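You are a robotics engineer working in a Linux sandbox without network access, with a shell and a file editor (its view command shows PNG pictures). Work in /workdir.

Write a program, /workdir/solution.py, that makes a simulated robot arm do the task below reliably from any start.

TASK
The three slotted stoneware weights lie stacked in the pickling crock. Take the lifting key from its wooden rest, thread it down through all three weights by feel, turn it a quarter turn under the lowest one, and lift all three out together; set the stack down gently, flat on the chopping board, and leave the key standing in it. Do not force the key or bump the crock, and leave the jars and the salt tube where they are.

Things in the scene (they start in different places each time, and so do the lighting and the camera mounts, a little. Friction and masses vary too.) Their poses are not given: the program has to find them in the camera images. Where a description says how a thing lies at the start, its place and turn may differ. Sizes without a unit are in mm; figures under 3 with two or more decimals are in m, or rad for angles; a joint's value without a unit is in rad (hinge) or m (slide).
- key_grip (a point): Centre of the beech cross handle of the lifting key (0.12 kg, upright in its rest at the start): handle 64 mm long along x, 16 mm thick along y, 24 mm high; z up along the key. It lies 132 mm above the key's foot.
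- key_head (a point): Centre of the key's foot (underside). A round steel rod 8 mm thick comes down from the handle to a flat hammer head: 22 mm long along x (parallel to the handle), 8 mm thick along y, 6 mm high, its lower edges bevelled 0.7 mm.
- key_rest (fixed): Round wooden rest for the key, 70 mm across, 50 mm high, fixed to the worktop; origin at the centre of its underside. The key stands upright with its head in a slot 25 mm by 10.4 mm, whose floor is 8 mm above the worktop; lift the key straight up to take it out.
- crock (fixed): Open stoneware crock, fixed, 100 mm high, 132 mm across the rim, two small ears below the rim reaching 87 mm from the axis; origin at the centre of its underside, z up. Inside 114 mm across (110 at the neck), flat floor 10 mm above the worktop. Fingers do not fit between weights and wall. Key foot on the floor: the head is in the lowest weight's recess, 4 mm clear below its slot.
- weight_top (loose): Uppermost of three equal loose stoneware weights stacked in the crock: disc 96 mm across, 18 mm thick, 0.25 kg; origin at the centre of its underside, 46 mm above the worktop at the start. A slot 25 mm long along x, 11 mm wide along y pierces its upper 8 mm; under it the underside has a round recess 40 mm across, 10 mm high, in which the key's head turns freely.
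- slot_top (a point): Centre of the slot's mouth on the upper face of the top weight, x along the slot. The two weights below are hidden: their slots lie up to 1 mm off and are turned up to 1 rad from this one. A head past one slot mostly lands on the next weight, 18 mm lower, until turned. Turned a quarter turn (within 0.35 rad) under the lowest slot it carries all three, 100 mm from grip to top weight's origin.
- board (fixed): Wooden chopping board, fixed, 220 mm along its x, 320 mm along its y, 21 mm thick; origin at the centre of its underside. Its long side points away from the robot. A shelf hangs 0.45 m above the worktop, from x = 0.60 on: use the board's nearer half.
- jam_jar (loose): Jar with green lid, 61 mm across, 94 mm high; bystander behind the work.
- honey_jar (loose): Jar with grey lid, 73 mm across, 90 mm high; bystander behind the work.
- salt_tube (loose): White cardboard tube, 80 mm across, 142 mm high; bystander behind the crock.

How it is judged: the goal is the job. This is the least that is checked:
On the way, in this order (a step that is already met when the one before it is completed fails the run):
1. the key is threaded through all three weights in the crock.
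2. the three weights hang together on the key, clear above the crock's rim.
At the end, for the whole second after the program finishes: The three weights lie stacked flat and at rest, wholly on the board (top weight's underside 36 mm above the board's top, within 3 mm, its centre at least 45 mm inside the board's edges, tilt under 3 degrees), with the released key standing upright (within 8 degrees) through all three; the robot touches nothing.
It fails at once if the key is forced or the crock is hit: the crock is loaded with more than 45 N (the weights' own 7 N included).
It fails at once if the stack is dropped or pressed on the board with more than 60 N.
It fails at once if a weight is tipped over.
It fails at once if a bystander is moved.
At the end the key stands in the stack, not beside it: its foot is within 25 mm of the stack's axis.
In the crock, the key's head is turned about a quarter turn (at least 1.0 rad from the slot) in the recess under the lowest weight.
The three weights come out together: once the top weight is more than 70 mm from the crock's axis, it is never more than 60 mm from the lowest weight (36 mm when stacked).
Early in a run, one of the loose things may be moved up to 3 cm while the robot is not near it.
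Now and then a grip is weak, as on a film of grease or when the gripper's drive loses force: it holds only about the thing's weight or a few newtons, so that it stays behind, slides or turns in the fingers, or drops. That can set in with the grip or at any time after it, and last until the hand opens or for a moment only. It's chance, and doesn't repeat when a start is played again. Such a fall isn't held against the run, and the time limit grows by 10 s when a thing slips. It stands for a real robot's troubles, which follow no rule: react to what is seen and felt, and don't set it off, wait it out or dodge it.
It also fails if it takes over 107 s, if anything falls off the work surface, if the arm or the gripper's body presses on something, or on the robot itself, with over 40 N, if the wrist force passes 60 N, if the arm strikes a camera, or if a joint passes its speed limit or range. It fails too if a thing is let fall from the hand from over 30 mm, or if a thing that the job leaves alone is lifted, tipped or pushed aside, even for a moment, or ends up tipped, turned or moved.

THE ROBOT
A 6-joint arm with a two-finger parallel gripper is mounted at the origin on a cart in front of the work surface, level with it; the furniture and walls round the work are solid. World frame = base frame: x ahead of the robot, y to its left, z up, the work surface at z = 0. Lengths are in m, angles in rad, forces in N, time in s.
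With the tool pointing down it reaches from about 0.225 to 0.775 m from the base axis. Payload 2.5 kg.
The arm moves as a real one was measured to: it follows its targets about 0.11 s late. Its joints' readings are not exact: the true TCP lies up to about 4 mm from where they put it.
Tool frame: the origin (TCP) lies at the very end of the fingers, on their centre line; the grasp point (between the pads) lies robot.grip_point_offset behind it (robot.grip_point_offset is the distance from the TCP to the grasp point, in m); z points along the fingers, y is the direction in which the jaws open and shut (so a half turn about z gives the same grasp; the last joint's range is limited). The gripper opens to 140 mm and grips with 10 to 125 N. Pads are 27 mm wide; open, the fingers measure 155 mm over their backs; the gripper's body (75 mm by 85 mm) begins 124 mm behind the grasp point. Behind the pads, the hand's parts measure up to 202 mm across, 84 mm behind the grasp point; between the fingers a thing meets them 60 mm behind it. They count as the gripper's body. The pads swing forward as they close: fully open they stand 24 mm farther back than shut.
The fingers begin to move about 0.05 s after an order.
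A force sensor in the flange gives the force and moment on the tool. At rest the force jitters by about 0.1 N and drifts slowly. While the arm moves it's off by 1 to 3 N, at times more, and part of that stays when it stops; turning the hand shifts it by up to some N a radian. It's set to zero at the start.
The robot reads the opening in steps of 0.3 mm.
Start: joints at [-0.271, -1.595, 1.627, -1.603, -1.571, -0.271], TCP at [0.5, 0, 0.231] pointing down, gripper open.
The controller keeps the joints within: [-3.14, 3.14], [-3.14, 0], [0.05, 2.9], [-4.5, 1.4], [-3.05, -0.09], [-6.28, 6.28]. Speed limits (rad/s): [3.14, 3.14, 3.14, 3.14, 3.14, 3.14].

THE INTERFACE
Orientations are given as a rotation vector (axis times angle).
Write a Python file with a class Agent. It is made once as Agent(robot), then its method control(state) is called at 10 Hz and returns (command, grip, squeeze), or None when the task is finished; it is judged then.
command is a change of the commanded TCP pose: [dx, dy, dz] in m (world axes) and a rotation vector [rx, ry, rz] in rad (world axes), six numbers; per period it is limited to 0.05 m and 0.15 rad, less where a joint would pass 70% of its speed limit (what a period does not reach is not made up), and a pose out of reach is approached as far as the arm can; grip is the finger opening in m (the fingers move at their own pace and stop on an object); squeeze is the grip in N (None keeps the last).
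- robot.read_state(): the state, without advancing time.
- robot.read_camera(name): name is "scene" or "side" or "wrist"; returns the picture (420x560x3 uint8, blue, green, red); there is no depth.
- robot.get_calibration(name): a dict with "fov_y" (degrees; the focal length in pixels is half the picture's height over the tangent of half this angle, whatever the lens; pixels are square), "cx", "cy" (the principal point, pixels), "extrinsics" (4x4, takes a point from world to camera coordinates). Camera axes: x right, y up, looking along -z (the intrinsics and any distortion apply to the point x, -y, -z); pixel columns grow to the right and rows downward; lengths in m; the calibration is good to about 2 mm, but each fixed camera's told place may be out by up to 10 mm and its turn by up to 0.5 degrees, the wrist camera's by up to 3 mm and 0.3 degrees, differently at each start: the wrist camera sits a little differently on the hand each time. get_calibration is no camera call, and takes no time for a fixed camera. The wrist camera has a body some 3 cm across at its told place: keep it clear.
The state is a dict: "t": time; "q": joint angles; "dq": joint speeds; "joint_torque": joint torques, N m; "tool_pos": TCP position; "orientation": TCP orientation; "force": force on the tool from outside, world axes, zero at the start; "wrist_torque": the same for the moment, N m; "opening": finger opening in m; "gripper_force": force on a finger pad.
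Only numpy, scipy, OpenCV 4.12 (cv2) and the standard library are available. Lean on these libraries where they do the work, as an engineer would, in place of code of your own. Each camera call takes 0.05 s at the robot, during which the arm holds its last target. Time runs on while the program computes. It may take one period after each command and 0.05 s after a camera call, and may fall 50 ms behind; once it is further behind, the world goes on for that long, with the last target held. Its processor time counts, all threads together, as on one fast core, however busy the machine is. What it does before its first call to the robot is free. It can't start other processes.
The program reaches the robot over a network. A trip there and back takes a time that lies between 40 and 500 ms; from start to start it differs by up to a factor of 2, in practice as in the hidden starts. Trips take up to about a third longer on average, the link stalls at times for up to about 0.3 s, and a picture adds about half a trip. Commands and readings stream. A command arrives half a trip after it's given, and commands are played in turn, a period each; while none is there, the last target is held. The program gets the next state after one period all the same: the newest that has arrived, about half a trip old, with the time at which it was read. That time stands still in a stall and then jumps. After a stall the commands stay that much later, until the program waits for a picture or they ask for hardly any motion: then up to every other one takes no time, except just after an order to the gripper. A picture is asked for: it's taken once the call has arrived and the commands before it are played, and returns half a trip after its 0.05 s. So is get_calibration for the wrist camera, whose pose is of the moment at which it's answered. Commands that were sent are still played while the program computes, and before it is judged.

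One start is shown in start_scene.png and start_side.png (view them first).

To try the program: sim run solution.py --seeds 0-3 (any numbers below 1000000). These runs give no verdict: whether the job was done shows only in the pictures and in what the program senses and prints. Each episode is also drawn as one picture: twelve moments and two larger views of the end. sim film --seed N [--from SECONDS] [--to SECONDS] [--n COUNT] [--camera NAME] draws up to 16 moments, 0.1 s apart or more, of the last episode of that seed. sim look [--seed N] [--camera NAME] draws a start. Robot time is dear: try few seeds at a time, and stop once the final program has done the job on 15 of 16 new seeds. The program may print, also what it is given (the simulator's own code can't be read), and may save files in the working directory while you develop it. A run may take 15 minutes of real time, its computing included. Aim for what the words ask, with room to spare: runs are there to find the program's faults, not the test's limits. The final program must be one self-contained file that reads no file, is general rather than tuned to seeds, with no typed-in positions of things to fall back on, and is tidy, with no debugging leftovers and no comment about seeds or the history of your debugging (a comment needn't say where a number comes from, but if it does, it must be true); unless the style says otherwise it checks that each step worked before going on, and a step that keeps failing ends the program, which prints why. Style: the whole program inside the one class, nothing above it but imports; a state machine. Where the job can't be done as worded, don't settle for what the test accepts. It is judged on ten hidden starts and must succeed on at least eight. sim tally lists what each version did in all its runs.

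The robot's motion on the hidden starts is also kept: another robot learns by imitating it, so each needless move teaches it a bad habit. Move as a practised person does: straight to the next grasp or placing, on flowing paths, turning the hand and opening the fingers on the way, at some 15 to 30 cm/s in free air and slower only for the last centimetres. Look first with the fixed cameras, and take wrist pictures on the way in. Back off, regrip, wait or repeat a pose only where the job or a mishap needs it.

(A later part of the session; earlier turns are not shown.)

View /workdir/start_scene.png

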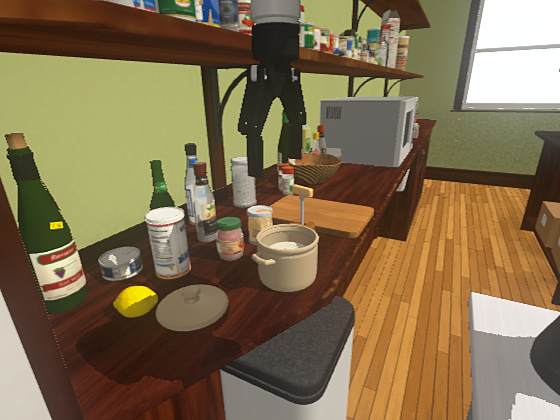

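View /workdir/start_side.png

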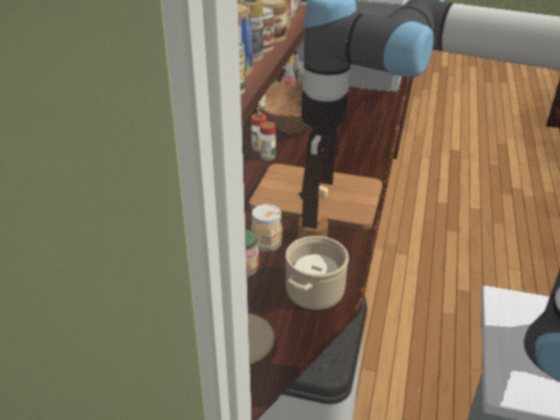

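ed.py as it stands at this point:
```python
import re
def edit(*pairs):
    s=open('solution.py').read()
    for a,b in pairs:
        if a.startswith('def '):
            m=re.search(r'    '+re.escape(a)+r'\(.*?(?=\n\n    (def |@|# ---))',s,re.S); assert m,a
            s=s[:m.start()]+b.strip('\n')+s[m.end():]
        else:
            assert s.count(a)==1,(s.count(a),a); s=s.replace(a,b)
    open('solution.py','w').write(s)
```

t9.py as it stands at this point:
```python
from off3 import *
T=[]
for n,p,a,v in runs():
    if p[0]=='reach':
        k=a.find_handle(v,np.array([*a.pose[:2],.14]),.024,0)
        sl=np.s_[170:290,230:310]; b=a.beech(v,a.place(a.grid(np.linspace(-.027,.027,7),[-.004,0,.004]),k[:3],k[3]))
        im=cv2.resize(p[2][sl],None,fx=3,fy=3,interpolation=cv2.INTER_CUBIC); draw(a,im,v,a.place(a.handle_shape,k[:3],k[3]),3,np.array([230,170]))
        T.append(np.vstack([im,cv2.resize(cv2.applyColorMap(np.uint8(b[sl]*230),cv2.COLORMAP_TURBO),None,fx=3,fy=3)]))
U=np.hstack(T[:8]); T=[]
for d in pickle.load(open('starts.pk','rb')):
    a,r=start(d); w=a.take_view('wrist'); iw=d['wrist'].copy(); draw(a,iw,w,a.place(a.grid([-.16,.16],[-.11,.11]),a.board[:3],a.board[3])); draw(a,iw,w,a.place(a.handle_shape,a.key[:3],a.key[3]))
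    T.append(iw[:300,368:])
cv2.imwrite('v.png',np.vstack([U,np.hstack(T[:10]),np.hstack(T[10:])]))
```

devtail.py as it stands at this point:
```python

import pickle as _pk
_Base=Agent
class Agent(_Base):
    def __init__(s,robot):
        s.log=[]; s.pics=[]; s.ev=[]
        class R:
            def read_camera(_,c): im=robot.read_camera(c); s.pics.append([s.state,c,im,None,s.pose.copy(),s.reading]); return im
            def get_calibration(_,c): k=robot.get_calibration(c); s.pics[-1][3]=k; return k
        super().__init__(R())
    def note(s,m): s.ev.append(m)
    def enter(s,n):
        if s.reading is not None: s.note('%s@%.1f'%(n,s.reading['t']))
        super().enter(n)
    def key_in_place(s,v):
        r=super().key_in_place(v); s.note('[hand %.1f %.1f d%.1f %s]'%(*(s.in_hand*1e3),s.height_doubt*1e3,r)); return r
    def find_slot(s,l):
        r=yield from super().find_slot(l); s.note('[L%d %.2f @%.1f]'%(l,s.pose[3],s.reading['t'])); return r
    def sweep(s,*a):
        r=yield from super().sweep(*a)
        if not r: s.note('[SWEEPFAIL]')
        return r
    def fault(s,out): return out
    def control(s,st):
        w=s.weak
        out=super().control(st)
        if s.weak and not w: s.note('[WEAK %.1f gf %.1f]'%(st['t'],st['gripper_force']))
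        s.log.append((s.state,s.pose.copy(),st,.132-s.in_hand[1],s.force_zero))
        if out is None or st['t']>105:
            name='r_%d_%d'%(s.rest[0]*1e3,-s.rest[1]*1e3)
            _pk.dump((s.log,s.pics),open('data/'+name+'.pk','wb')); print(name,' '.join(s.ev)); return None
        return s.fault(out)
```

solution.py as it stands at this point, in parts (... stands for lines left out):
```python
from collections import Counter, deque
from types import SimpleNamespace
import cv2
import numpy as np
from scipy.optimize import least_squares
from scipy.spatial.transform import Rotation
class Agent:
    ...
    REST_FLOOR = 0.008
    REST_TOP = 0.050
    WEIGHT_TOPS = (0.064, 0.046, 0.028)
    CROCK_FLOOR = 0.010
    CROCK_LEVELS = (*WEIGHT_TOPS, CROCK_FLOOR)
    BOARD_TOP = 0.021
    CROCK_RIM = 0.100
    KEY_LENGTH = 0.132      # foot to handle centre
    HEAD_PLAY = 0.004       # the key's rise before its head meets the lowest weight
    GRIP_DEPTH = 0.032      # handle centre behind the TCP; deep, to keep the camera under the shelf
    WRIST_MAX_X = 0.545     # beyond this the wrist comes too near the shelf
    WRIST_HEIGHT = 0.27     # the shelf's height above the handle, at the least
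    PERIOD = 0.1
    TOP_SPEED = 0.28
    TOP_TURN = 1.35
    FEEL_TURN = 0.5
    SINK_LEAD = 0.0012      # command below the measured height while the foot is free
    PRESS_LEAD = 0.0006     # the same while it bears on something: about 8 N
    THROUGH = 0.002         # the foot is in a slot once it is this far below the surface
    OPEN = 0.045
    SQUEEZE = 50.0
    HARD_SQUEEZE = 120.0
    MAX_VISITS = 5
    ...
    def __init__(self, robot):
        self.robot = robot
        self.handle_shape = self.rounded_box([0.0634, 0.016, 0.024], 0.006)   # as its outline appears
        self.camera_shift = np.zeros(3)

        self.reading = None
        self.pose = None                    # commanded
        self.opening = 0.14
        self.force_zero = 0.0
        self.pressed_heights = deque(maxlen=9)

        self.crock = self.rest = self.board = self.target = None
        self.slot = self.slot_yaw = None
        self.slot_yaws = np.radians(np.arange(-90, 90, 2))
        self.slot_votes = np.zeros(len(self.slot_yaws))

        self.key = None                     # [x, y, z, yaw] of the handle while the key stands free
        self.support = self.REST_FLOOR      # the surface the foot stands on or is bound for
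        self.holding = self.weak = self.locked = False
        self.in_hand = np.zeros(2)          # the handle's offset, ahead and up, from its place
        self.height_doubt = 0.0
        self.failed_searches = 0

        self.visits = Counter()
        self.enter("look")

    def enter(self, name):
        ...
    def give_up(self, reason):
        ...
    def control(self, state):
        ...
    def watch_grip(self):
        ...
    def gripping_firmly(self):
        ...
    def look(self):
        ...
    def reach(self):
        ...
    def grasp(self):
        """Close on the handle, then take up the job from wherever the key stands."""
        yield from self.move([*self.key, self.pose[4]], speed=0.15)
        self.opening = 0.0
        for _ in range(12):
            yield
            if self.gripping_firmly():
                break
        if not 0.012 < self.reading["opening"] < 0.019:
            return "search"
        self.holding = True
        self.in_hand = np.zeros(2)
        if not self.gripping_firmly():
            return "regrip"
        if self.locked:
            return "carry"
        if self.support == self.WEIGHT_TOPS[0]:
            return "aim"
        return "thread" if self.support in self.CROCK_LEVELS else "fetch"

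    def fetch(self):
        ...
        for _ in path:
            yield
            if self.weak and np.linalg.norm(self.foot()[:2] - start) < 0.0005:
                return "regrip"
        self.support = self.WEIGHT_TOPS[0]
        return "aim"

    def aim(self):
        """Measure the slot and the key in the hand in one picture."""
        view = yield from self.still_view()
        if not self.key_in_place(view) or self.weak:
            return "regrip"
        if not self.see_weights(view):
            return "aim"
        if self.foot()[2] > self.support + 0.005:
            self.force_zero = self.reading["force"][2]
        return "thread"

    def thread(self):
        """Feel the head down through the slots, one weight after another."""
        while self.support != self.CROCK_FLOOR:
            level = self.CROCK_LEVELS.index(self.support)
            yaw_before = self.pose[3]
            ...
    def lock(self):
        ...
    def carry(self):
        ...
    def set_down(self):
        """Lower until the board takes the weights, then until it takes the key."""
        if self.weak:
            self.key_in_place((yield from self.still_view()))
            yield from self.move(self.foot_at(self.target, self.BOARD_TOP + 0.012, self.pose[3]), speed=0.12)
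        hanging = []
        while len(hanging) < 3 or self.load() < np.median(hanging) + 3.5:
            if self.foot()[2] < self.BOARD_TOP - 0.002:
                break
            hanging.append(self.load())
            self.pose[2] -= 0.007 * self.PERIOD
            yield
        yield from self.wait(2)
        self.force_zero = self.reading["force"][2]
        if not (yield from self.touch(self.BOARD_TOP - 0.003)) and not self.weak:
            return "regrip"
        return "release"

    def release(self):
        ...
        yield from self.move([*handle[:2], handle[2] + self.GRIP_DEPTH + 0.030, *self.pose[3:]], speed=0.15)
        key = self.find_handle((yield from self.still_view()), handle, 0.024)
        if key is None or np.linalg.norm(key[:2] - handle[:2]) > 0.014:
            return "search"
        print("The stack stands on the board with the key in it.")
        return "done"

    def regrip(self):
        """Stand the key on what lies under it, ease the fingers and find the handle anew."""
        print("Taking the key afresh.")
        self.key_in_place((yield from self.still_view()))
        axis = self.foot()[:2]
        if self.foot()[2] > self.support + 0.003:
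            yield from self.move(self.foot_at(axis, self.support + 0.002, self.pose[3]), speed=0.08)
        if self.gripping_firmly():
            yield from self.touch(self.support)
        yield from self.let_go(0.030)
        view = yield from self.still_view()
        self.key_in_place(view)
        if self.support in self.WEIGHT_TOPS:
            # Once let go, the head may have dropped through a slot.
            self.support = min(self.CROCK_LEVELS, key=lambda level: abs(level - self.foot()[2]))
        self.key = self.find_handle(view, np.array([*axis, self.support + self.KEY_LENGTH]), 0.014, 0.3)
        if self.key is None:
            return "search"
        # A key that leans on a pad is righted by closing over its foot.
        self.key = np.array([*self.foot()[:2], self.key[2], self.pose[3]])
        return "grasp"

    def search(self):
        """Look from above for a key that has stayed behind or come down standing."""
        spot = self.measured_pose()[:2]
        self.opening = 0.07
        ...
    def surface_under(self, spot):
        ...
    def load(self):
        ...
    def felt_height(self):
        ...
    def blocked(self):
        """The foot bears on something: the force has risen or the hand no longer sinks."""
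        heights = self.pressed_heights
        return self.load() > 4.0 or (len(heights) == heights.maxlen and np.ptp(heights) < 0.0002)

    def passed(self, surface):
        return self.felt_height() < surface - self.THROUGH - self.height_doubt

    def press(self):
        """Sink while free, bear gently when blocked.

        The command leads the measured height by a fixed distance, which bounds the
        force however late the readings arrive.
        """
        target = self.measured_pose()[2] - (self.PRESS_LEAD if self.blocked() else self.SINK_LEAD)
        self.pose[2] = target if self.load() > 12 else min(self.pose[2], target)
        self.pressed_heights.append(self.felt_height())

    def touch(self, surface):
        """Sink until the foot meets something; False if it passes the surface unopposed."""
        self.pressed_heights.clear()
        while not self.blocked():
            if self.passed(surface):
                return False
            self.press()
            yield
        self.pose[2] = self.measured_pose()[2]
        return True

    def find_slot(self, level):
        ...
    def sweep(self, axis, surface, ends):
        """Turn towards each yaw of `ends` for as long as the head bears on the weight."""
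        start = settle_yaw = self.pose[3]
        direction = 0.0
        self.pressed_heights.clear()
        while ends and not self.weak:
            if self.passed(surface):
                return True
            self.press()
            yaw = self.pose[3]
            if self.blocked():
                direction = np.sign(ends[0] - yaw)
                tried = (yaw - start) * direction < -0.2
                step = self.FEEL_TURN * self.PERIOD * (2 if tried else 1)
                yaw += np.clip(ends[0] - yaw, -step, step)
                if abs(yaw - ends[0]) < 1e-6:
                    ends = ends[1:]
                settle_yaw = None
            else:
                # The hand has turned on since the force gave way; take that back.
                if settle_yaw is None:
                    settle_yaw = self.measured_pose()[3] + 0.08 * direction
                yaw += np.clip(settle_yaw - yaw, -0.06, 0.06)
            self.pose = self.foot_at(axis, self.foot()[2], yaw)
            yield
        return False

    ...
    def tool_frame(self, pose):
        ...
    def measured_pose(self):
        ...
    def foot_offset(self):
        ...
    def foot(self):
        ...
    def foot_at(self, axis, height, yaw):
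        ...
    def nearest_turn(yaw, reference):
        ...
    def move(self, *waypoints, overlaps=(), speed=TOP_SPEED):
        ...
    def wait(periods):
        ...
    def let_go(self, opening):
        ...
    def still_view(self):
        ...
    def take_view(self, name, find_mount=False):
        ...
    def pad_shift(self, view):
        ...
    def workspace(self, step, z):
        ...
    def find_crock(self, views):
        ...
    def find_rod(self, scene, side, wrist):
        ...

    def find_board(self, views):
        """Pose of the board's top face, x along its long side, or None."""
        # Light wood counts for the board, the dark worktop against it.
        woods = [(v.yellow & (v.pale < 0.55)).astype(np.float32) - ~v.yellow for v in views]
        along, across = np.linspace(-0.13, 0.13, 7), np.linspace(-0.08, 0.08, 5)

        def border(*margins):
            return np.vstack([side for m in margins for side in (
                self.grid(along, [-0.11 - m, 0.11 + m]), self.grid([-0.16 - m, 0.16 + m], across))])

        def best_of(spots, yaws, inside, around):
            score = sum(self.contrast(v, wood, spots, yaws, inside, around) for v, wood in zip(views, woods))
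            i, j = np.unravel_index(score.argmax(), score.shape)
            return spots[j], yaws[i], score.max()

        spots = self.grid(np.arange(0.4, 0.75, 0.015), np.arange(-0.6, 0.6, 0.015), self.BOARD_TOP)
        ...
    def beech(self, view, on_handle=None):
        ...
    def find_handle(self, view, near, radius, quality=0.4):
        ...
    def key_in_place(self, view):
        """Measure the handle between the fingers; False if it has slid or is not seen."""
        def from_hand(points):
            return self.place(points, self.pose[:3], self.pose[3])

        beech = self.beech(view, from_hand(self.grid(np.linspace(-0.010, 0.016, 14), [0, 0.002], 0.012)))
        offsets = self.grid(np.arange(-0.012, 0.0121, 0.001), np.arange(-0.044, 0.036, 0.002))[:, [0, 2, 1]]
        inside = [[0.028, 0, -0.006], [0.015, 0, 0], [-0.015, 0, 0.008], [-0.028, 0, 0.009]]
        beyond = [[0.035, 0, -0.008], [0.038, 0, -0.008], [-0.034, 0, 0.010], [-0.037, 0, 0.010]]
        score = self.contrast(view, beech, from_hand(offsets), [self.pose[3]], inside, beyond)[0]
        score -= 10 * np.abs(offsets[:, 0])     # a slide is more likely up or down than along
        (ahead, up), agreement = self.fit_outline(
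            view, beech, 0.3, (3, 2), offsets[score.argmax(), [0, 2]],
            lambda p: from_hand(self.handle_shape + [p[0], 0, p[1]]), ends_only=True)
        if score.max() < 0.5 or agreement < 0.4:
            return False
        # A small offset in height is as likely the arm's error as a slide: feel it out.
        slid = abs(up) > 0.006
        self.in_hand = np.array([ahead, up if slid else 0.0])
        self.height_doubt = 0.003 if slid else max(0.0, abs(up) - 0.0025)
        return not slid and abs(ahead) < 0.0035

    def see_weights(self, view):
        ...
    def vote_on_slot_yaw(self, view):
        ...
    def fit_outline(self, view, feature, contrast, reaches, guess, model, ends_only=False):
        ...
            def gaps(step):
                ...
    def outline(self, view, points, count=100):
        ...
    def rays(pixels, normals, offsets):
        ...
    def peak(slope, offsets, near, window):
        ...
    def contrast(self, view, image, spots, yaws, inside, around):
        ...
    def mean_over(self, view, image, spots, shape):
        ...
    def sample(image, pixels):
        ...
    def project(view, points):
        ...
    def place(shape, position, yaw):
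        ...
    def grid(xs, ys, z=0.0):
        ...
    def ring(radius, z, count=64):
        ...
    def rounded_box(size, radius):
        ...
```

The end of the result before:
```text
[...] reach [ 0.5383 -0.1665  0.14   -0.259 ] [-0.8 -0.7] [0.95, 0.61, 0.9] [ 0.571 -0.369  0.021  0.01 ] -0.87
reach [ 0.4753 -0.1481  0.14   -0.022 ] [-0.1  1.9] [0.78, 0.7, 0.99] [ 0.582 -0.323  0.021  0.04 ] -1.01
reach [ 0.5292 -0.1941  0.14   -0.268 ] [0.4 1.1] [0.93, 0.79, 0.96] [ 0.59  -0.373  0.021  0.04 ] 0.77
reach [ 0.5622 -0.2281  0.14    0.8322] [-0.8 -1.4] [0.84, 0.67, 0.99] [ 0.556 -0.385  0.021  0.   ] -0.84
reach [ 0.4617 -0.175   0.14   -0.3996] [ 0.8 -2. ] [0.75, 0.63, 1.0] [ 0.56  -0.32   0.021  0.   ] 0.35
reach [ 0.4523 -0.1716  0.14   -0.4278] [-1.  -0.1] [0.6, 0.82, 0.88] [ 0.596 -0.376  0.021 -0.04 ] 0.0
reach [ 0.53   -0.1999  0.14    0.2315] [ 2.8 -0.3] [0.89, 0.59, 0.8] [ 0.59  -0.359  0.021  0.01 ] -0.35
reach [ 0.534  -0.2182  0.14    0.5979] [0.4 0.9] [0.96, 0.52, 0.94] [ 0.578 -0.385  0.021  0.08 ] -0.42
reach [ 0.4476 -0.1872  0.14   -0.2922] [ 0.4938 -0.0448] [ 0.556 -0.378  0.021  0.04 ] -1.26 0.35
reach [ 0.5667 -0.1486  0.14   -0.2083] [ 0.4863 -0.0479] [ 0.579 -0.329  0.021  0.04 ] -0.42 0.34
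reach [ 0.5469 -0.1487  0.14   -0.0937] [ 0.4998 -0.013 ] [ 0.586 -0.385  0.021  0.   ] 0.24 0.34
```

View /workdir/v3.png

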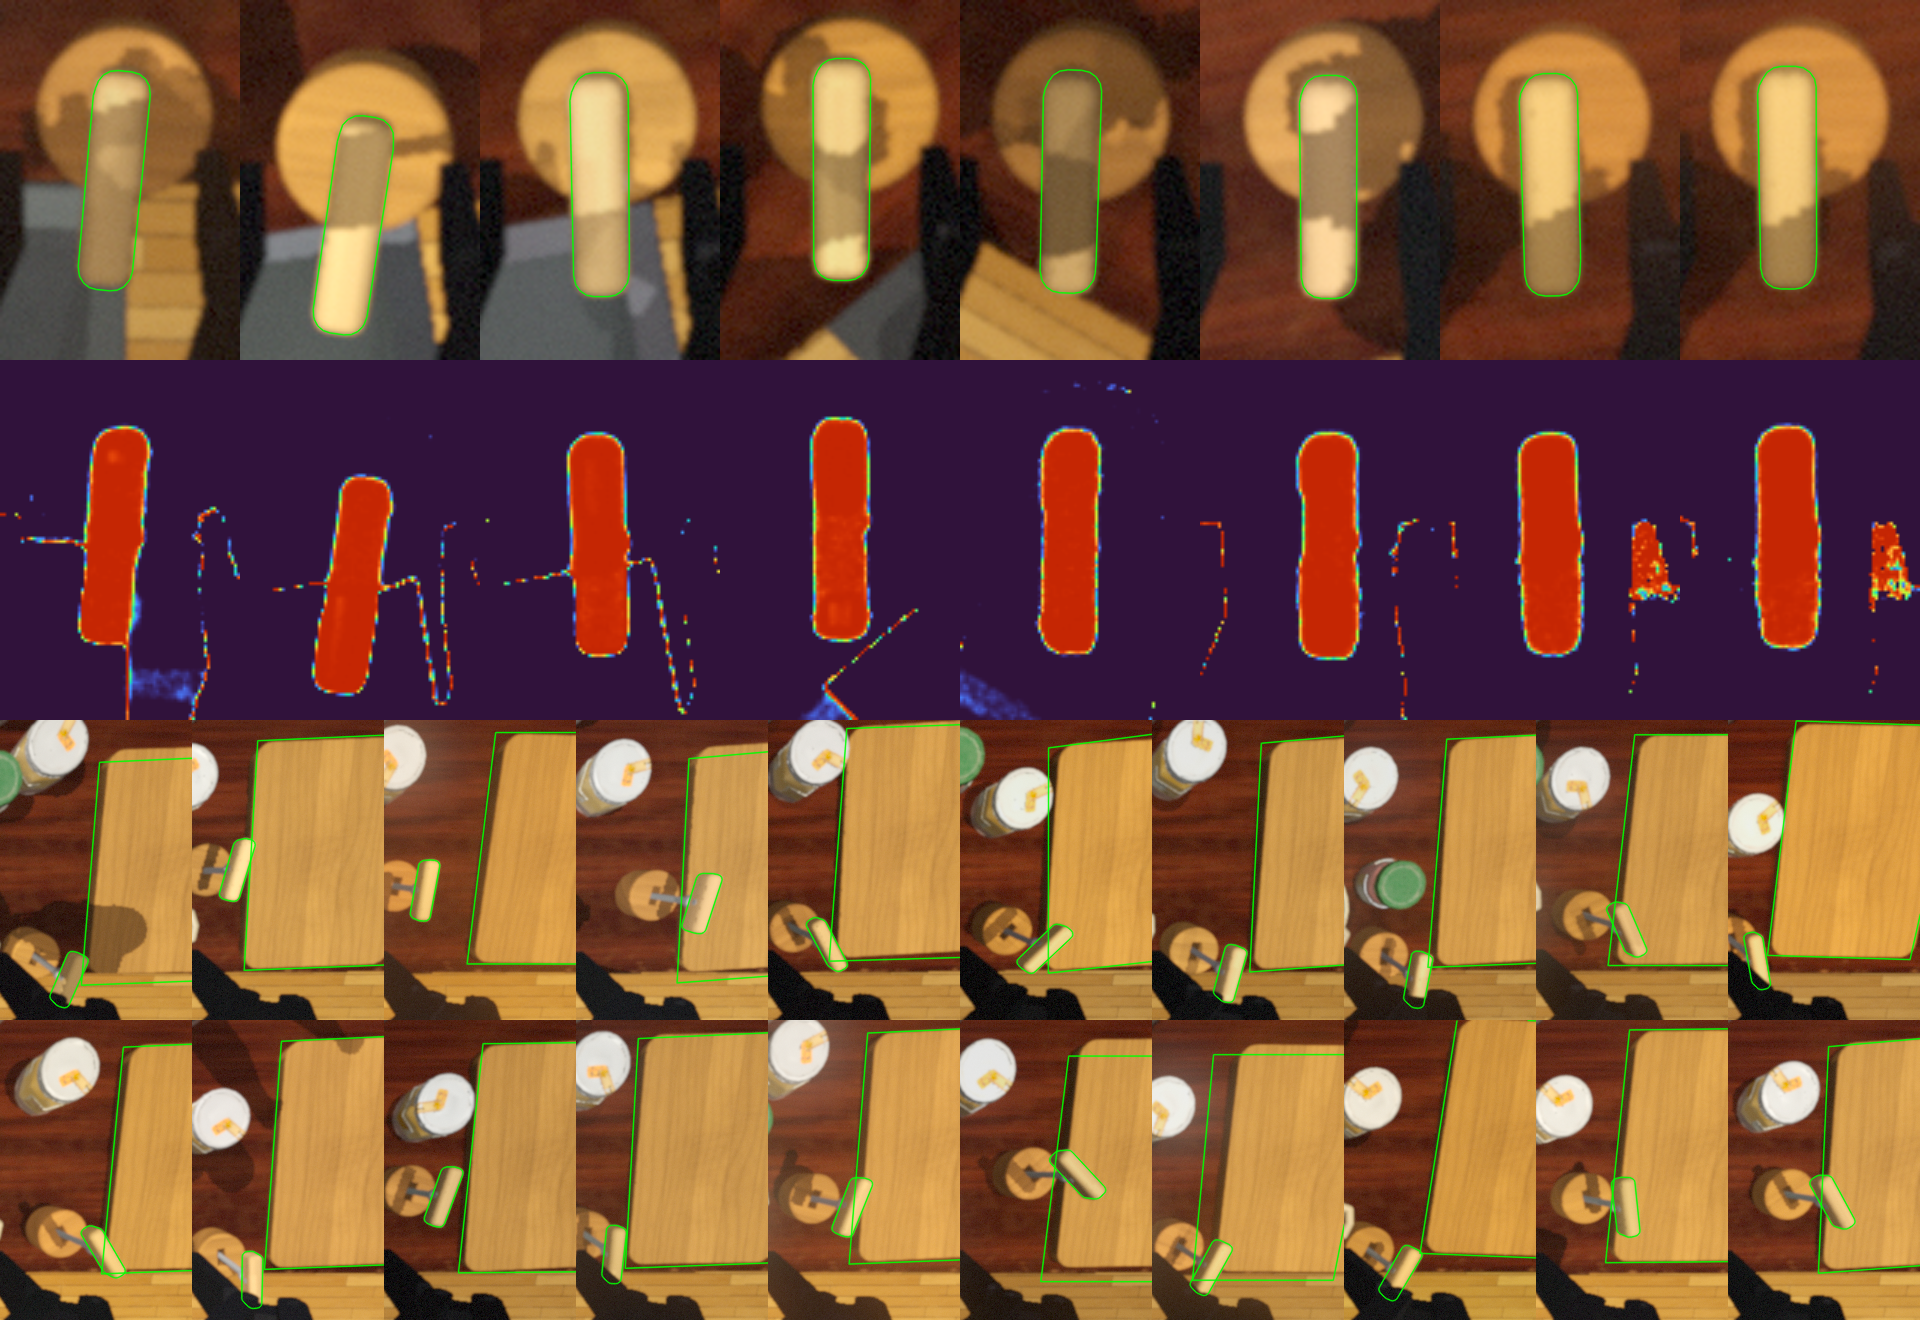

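```bash
cd /workdir; cat > e8.py <<'E'
from ed import edit
edit(
('''        def border(*margins):
            return np.vstack([side for m in margins for side in (
                self.grid(along, [-0.11 - m, 0.11 + m]), self.grid([-0.16 - m, 0.16 + m], across))])
''','''        def border(*margins):
            """Three sides: past the near one lies the floor, of much the same wood."""
            return np.vstack([side for m in margins for side in (
                self.grid(along, [-0.11 - m, 0.11 + m]), self.grid([0.16 + m], across))])
'''),
("def aim",'''
    def aim(self):
        """Measure the slot and the key in the hand in one picture."""
        view = yield from self.still_view()
        if self.foot()[2] > self.support + 0.005:
            self.force_zero = self.reading["force"][2]
        seen = self.see_weights(view)
        if not self.key_in_place(view) or self.weak:
            return "regrip"
        return "thread" if seen else "aim"
'''),
("def regrip",'''
    def regrip(self):
        """Stand the key on what lies under it and ease the fingers, which keep it from toppling."""
        print("Taking the key afresh.")
        self.key_in_place((yield from self.still_view()))
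        bottom = self.support
        axis = self.foot()[:2]
        if self.support == self.WEIGHT_TOPS[0]:
            bottom, axis = self.WEIGHT_TOPS[1], self.slot
        safe = self.support + 0.004 + self.height_doubt + max(0.0, self.in_hand[1])
        if self.foot()[2] > safe:
            yield from self.move(self.foot_at(axis, safe, self.pose[3]), speed=0.08)
        self.height_doubt = 0.0
        yield from self.touch(bottom, 2 * self.SINK_LEAD)
        yield from self.let_go(0.020 + 0.008 * self.visits["regrip"])
        self.key_in_place((yield from self.still_view()))
        if self.support in self.CROCK_LEVELS and not self.locked:
            self.support = min(self.CROCK_LEVELS, key=lambda level: abs(level - self.foot()[2]))
        self.key = np.array([*self.foot()[:2], self.support + self.KEY_LENGTH, self.pose[3]])
        return "grasp"
'''),
("def press(self):","def press(self, lead=SINK_LEAD):") if 0 else ("    def press(self):","    def press(self, lead=SINK_LEAD):"),
("self.PRESS_LEAD if self.blocked() else self.SINK_LEAD","self.PRESS_LEAD if self.blocked() else lead"),
("    def touch(self, surface):","    def touch(self, surface, lead=SINK_LEAD):"),
("            self.press()\n            yield\n        self.pose[2]","            self.press(lead)\n            yield\n        self.pose[2]"),
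("        if score.max() < 0.5 or agreement < 0.4:\n","        if score.max() < 0.5 or agreement < 0.3:\n            self.height_doubt = self.GRIP_DEPTH\n"),
("        self.in_hand = np.zeros(2)\n        if not","        self.in_hand, self.height_doubt = np.zeros(2), 0.0\n        if not"),
("            yield from self.move(self.foot_at(self.target, self.BOARD_TOP + 0.012, self.pose[3]), speed=0.12)\n",
"""            safe = self.BOARD_TOP + 0.012 + self.height_doubt + max(0.0, self.in_hand[1])
            yield from self.move(self.foot_at(self.target, safe, self.pose[3]), speed=0.12)
"""),
)
E
python3 e8.py; python3 t9.py
python3 - <<'E'
s=open('devtail.py').read()
s=s.replace("def note(s,m): s.ev.append(m)","""def note(s,m): print(m,end=' ')
    def dump(s):
        if s.rest is not None:
            if not hasattr(s,'name'): s.name='r_%d_%d'%(s.rest[0]*1e3,-s.rest[1]*1e3); print(s.name,end=' ')
            _pk.dump((s.log,s.pics),open('data/'+s.name+'.pk','wb'))""")
s=s.replace("        super().enter(n)","        if n in('regrip','search','grasp'): s.dump()\n        super().enter(n)")
i=s.index("            name='r_"); j=s.index("        return s.fault")
s=s[:i]+"            s.dump(); print(); return None\n"+s[j:]
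open('devtail.py','w').write(s)
E
cat solution.py devtail.py > dev.py; sim run dev.py --seeds 3,6,8,9,10,11
```

View /workdir/v.png

```text
seed 3: ran (33.53 s, 0.35 s of it while the program computed)
  peaks (forces smoothed over 0.04 s; joint_speed as a share of its limit): {'wrist_N': 14.4, 'joint_speed': 0.44}
  printed:
    reach@0.0 grasp@2.3 r_566_150 fetch@3.8 regrip@4.1 Taking the key afresh.
    [WEAK 4.1 gf 4.9] [hand -0.1 -15.5 d3.0 False] [hand 0.1 -16.2 d3.0 False] grasp@5.0 fetch@6.2 [WEAK 7.5 gf 12.6] aim@8.0 [hand -0.5 -6.5 d3.0 False] regrip@8.2 Taking the key afresh.
    [hand -0.5 -6.2 d3.0 False] [hand 0.6 -22.9 d3.0 False] grasp@11.2 thread@12.3 [L1 0.53 @19.1] [L2 -0.32 @22.1] lock@22.1 carry@25.1 set_down@28.4 release@30.4 The stack stands on the board with the key in it.
    done@31.8 
seed 6: ran (31.3 s, 0.38 s of it while the program computed)
  peaks (forces smoothed over 0.04 s; joint_speed as a share of its limit): {'wrist_N': 15.71, 'joint_speed': 0.42}
  printed:
    reach@0.0 grasp@3.1 r_452_195 fetch@4.9 aim@6.9 [hand 0.4 0.0 d0.0 True] thread@7.1 [L0 -0.42 @9.2] [L1 0.23 @16.0] [L2 0.23 @17.8] [hand 0.6 0.0 d0.0 True] lock@18.0 carry@21.9 set_down@25.7 release@28.0 The stack stands on the board with the key in it.
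    done@29.3 
seed 8: ran (29.09 s, 0.41 s of it while the program computed)
  peaks (forces smoothed over 0.04 s; joint_speed as a share of its limit): {'wrist_N': 15.47, 'joint_speed': 0.42}
  printed:
    reach@0.0 grasp@2.2 r_468_141 fetch@4.2 aim@6.0 [hand 0.8 0.0 d0.0 True] thread@6.2 [L0 0.38 @8.1] [L1 0.54 @14.1] [L2 -0.07 @17.1] lock@17.1 carry@20.5 set_down@23.9 release@26.0 The stack stands on the board with the key in it.
    done@27.3 
seed 9: ran (38.93 s, 0.42 s of it while the program computed)
  peaks (forces smoothed over 0.04 s; joint_speed as a share of its limit): {'wrist_N': 20.81, 'joint_speed': 0.42}
  printed:
    reach@0.0 grasp@3.0 r_501_205 fetch@4.9 [WEAK 6.0 gf 12.2] aim@6.9 [hand -0.5 -8.1 d3.0 False] regrip@7.1 Taking the key afresh.
    [hand -0.4 -8.0 d3.0 False] [hand -1.8 -10.0 d3.0 False] grasp@13.2 thread@14.5 [L1 1.99 @21.6] [L2 0.31 @26.5] lock@26.5 carry@29.7 set_down@33.2 release@35.5 The stack stands on the board with the key in it.
    done@36.9 
seed 10: ran (29.9 s, 0.38 s of it while the program computed)
  peaks (forces smoothed over 0.04 s; joint_speed as a share of its limit): {'wrist_N': 12.22, 'joint_speed': 0.42}
  printed:
    reach@0.0 grasp@2.7 r_477_226 fetch@4.2 aim@6.3 [hand 0.0 0.0 d0.0 True] thread@6.5 [L0 0.28 @8.3] [L1 0.84 @14.7] [L2 0.03 @17.8] lock@17.8 carry@20.9 set_down@24.7 release@26.8 The stack stands on the board with the key in it.
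    done@28.1 
seed 11: ran (32.07 s, 0.38 s of it while the program computed)
  peaks (forces smoothed over 0.04 s; joint_speed as a share of its limit): {'wrist_N': 15.91, 'joint_speed': 0.53}
  printed:
    reach@0.0 grasp@2.9 r_446_177 fetch@4.8 aim@7.4 [hand 0.0 0.0 d0.0 True] thread@7.6 [L0 -1.12 @9.7] [L1 -0.48 @16.4] [L2 -1.00 @19.3] lock@19.3 carry@22.7 set_down@26.3 release@28.6 The stack stands on the board with the key in it.
    done@30.0 
seed 3 drawn, picture: /workdir/pics/film_39_3.png
seed 6 drawn, picture: /workdir/pics/film_39_6.png
seed 8 drawn, picture: /workdir/pics/film_39_8.png
seed 9 drawn, picture: /workdir/pics/film_39_9.png
seed 10 drawn, picture: /workdir/pics/film_39_10.png
seed 11 drawn, picture: /workdir/pics/film_39_11.png
6 run
```

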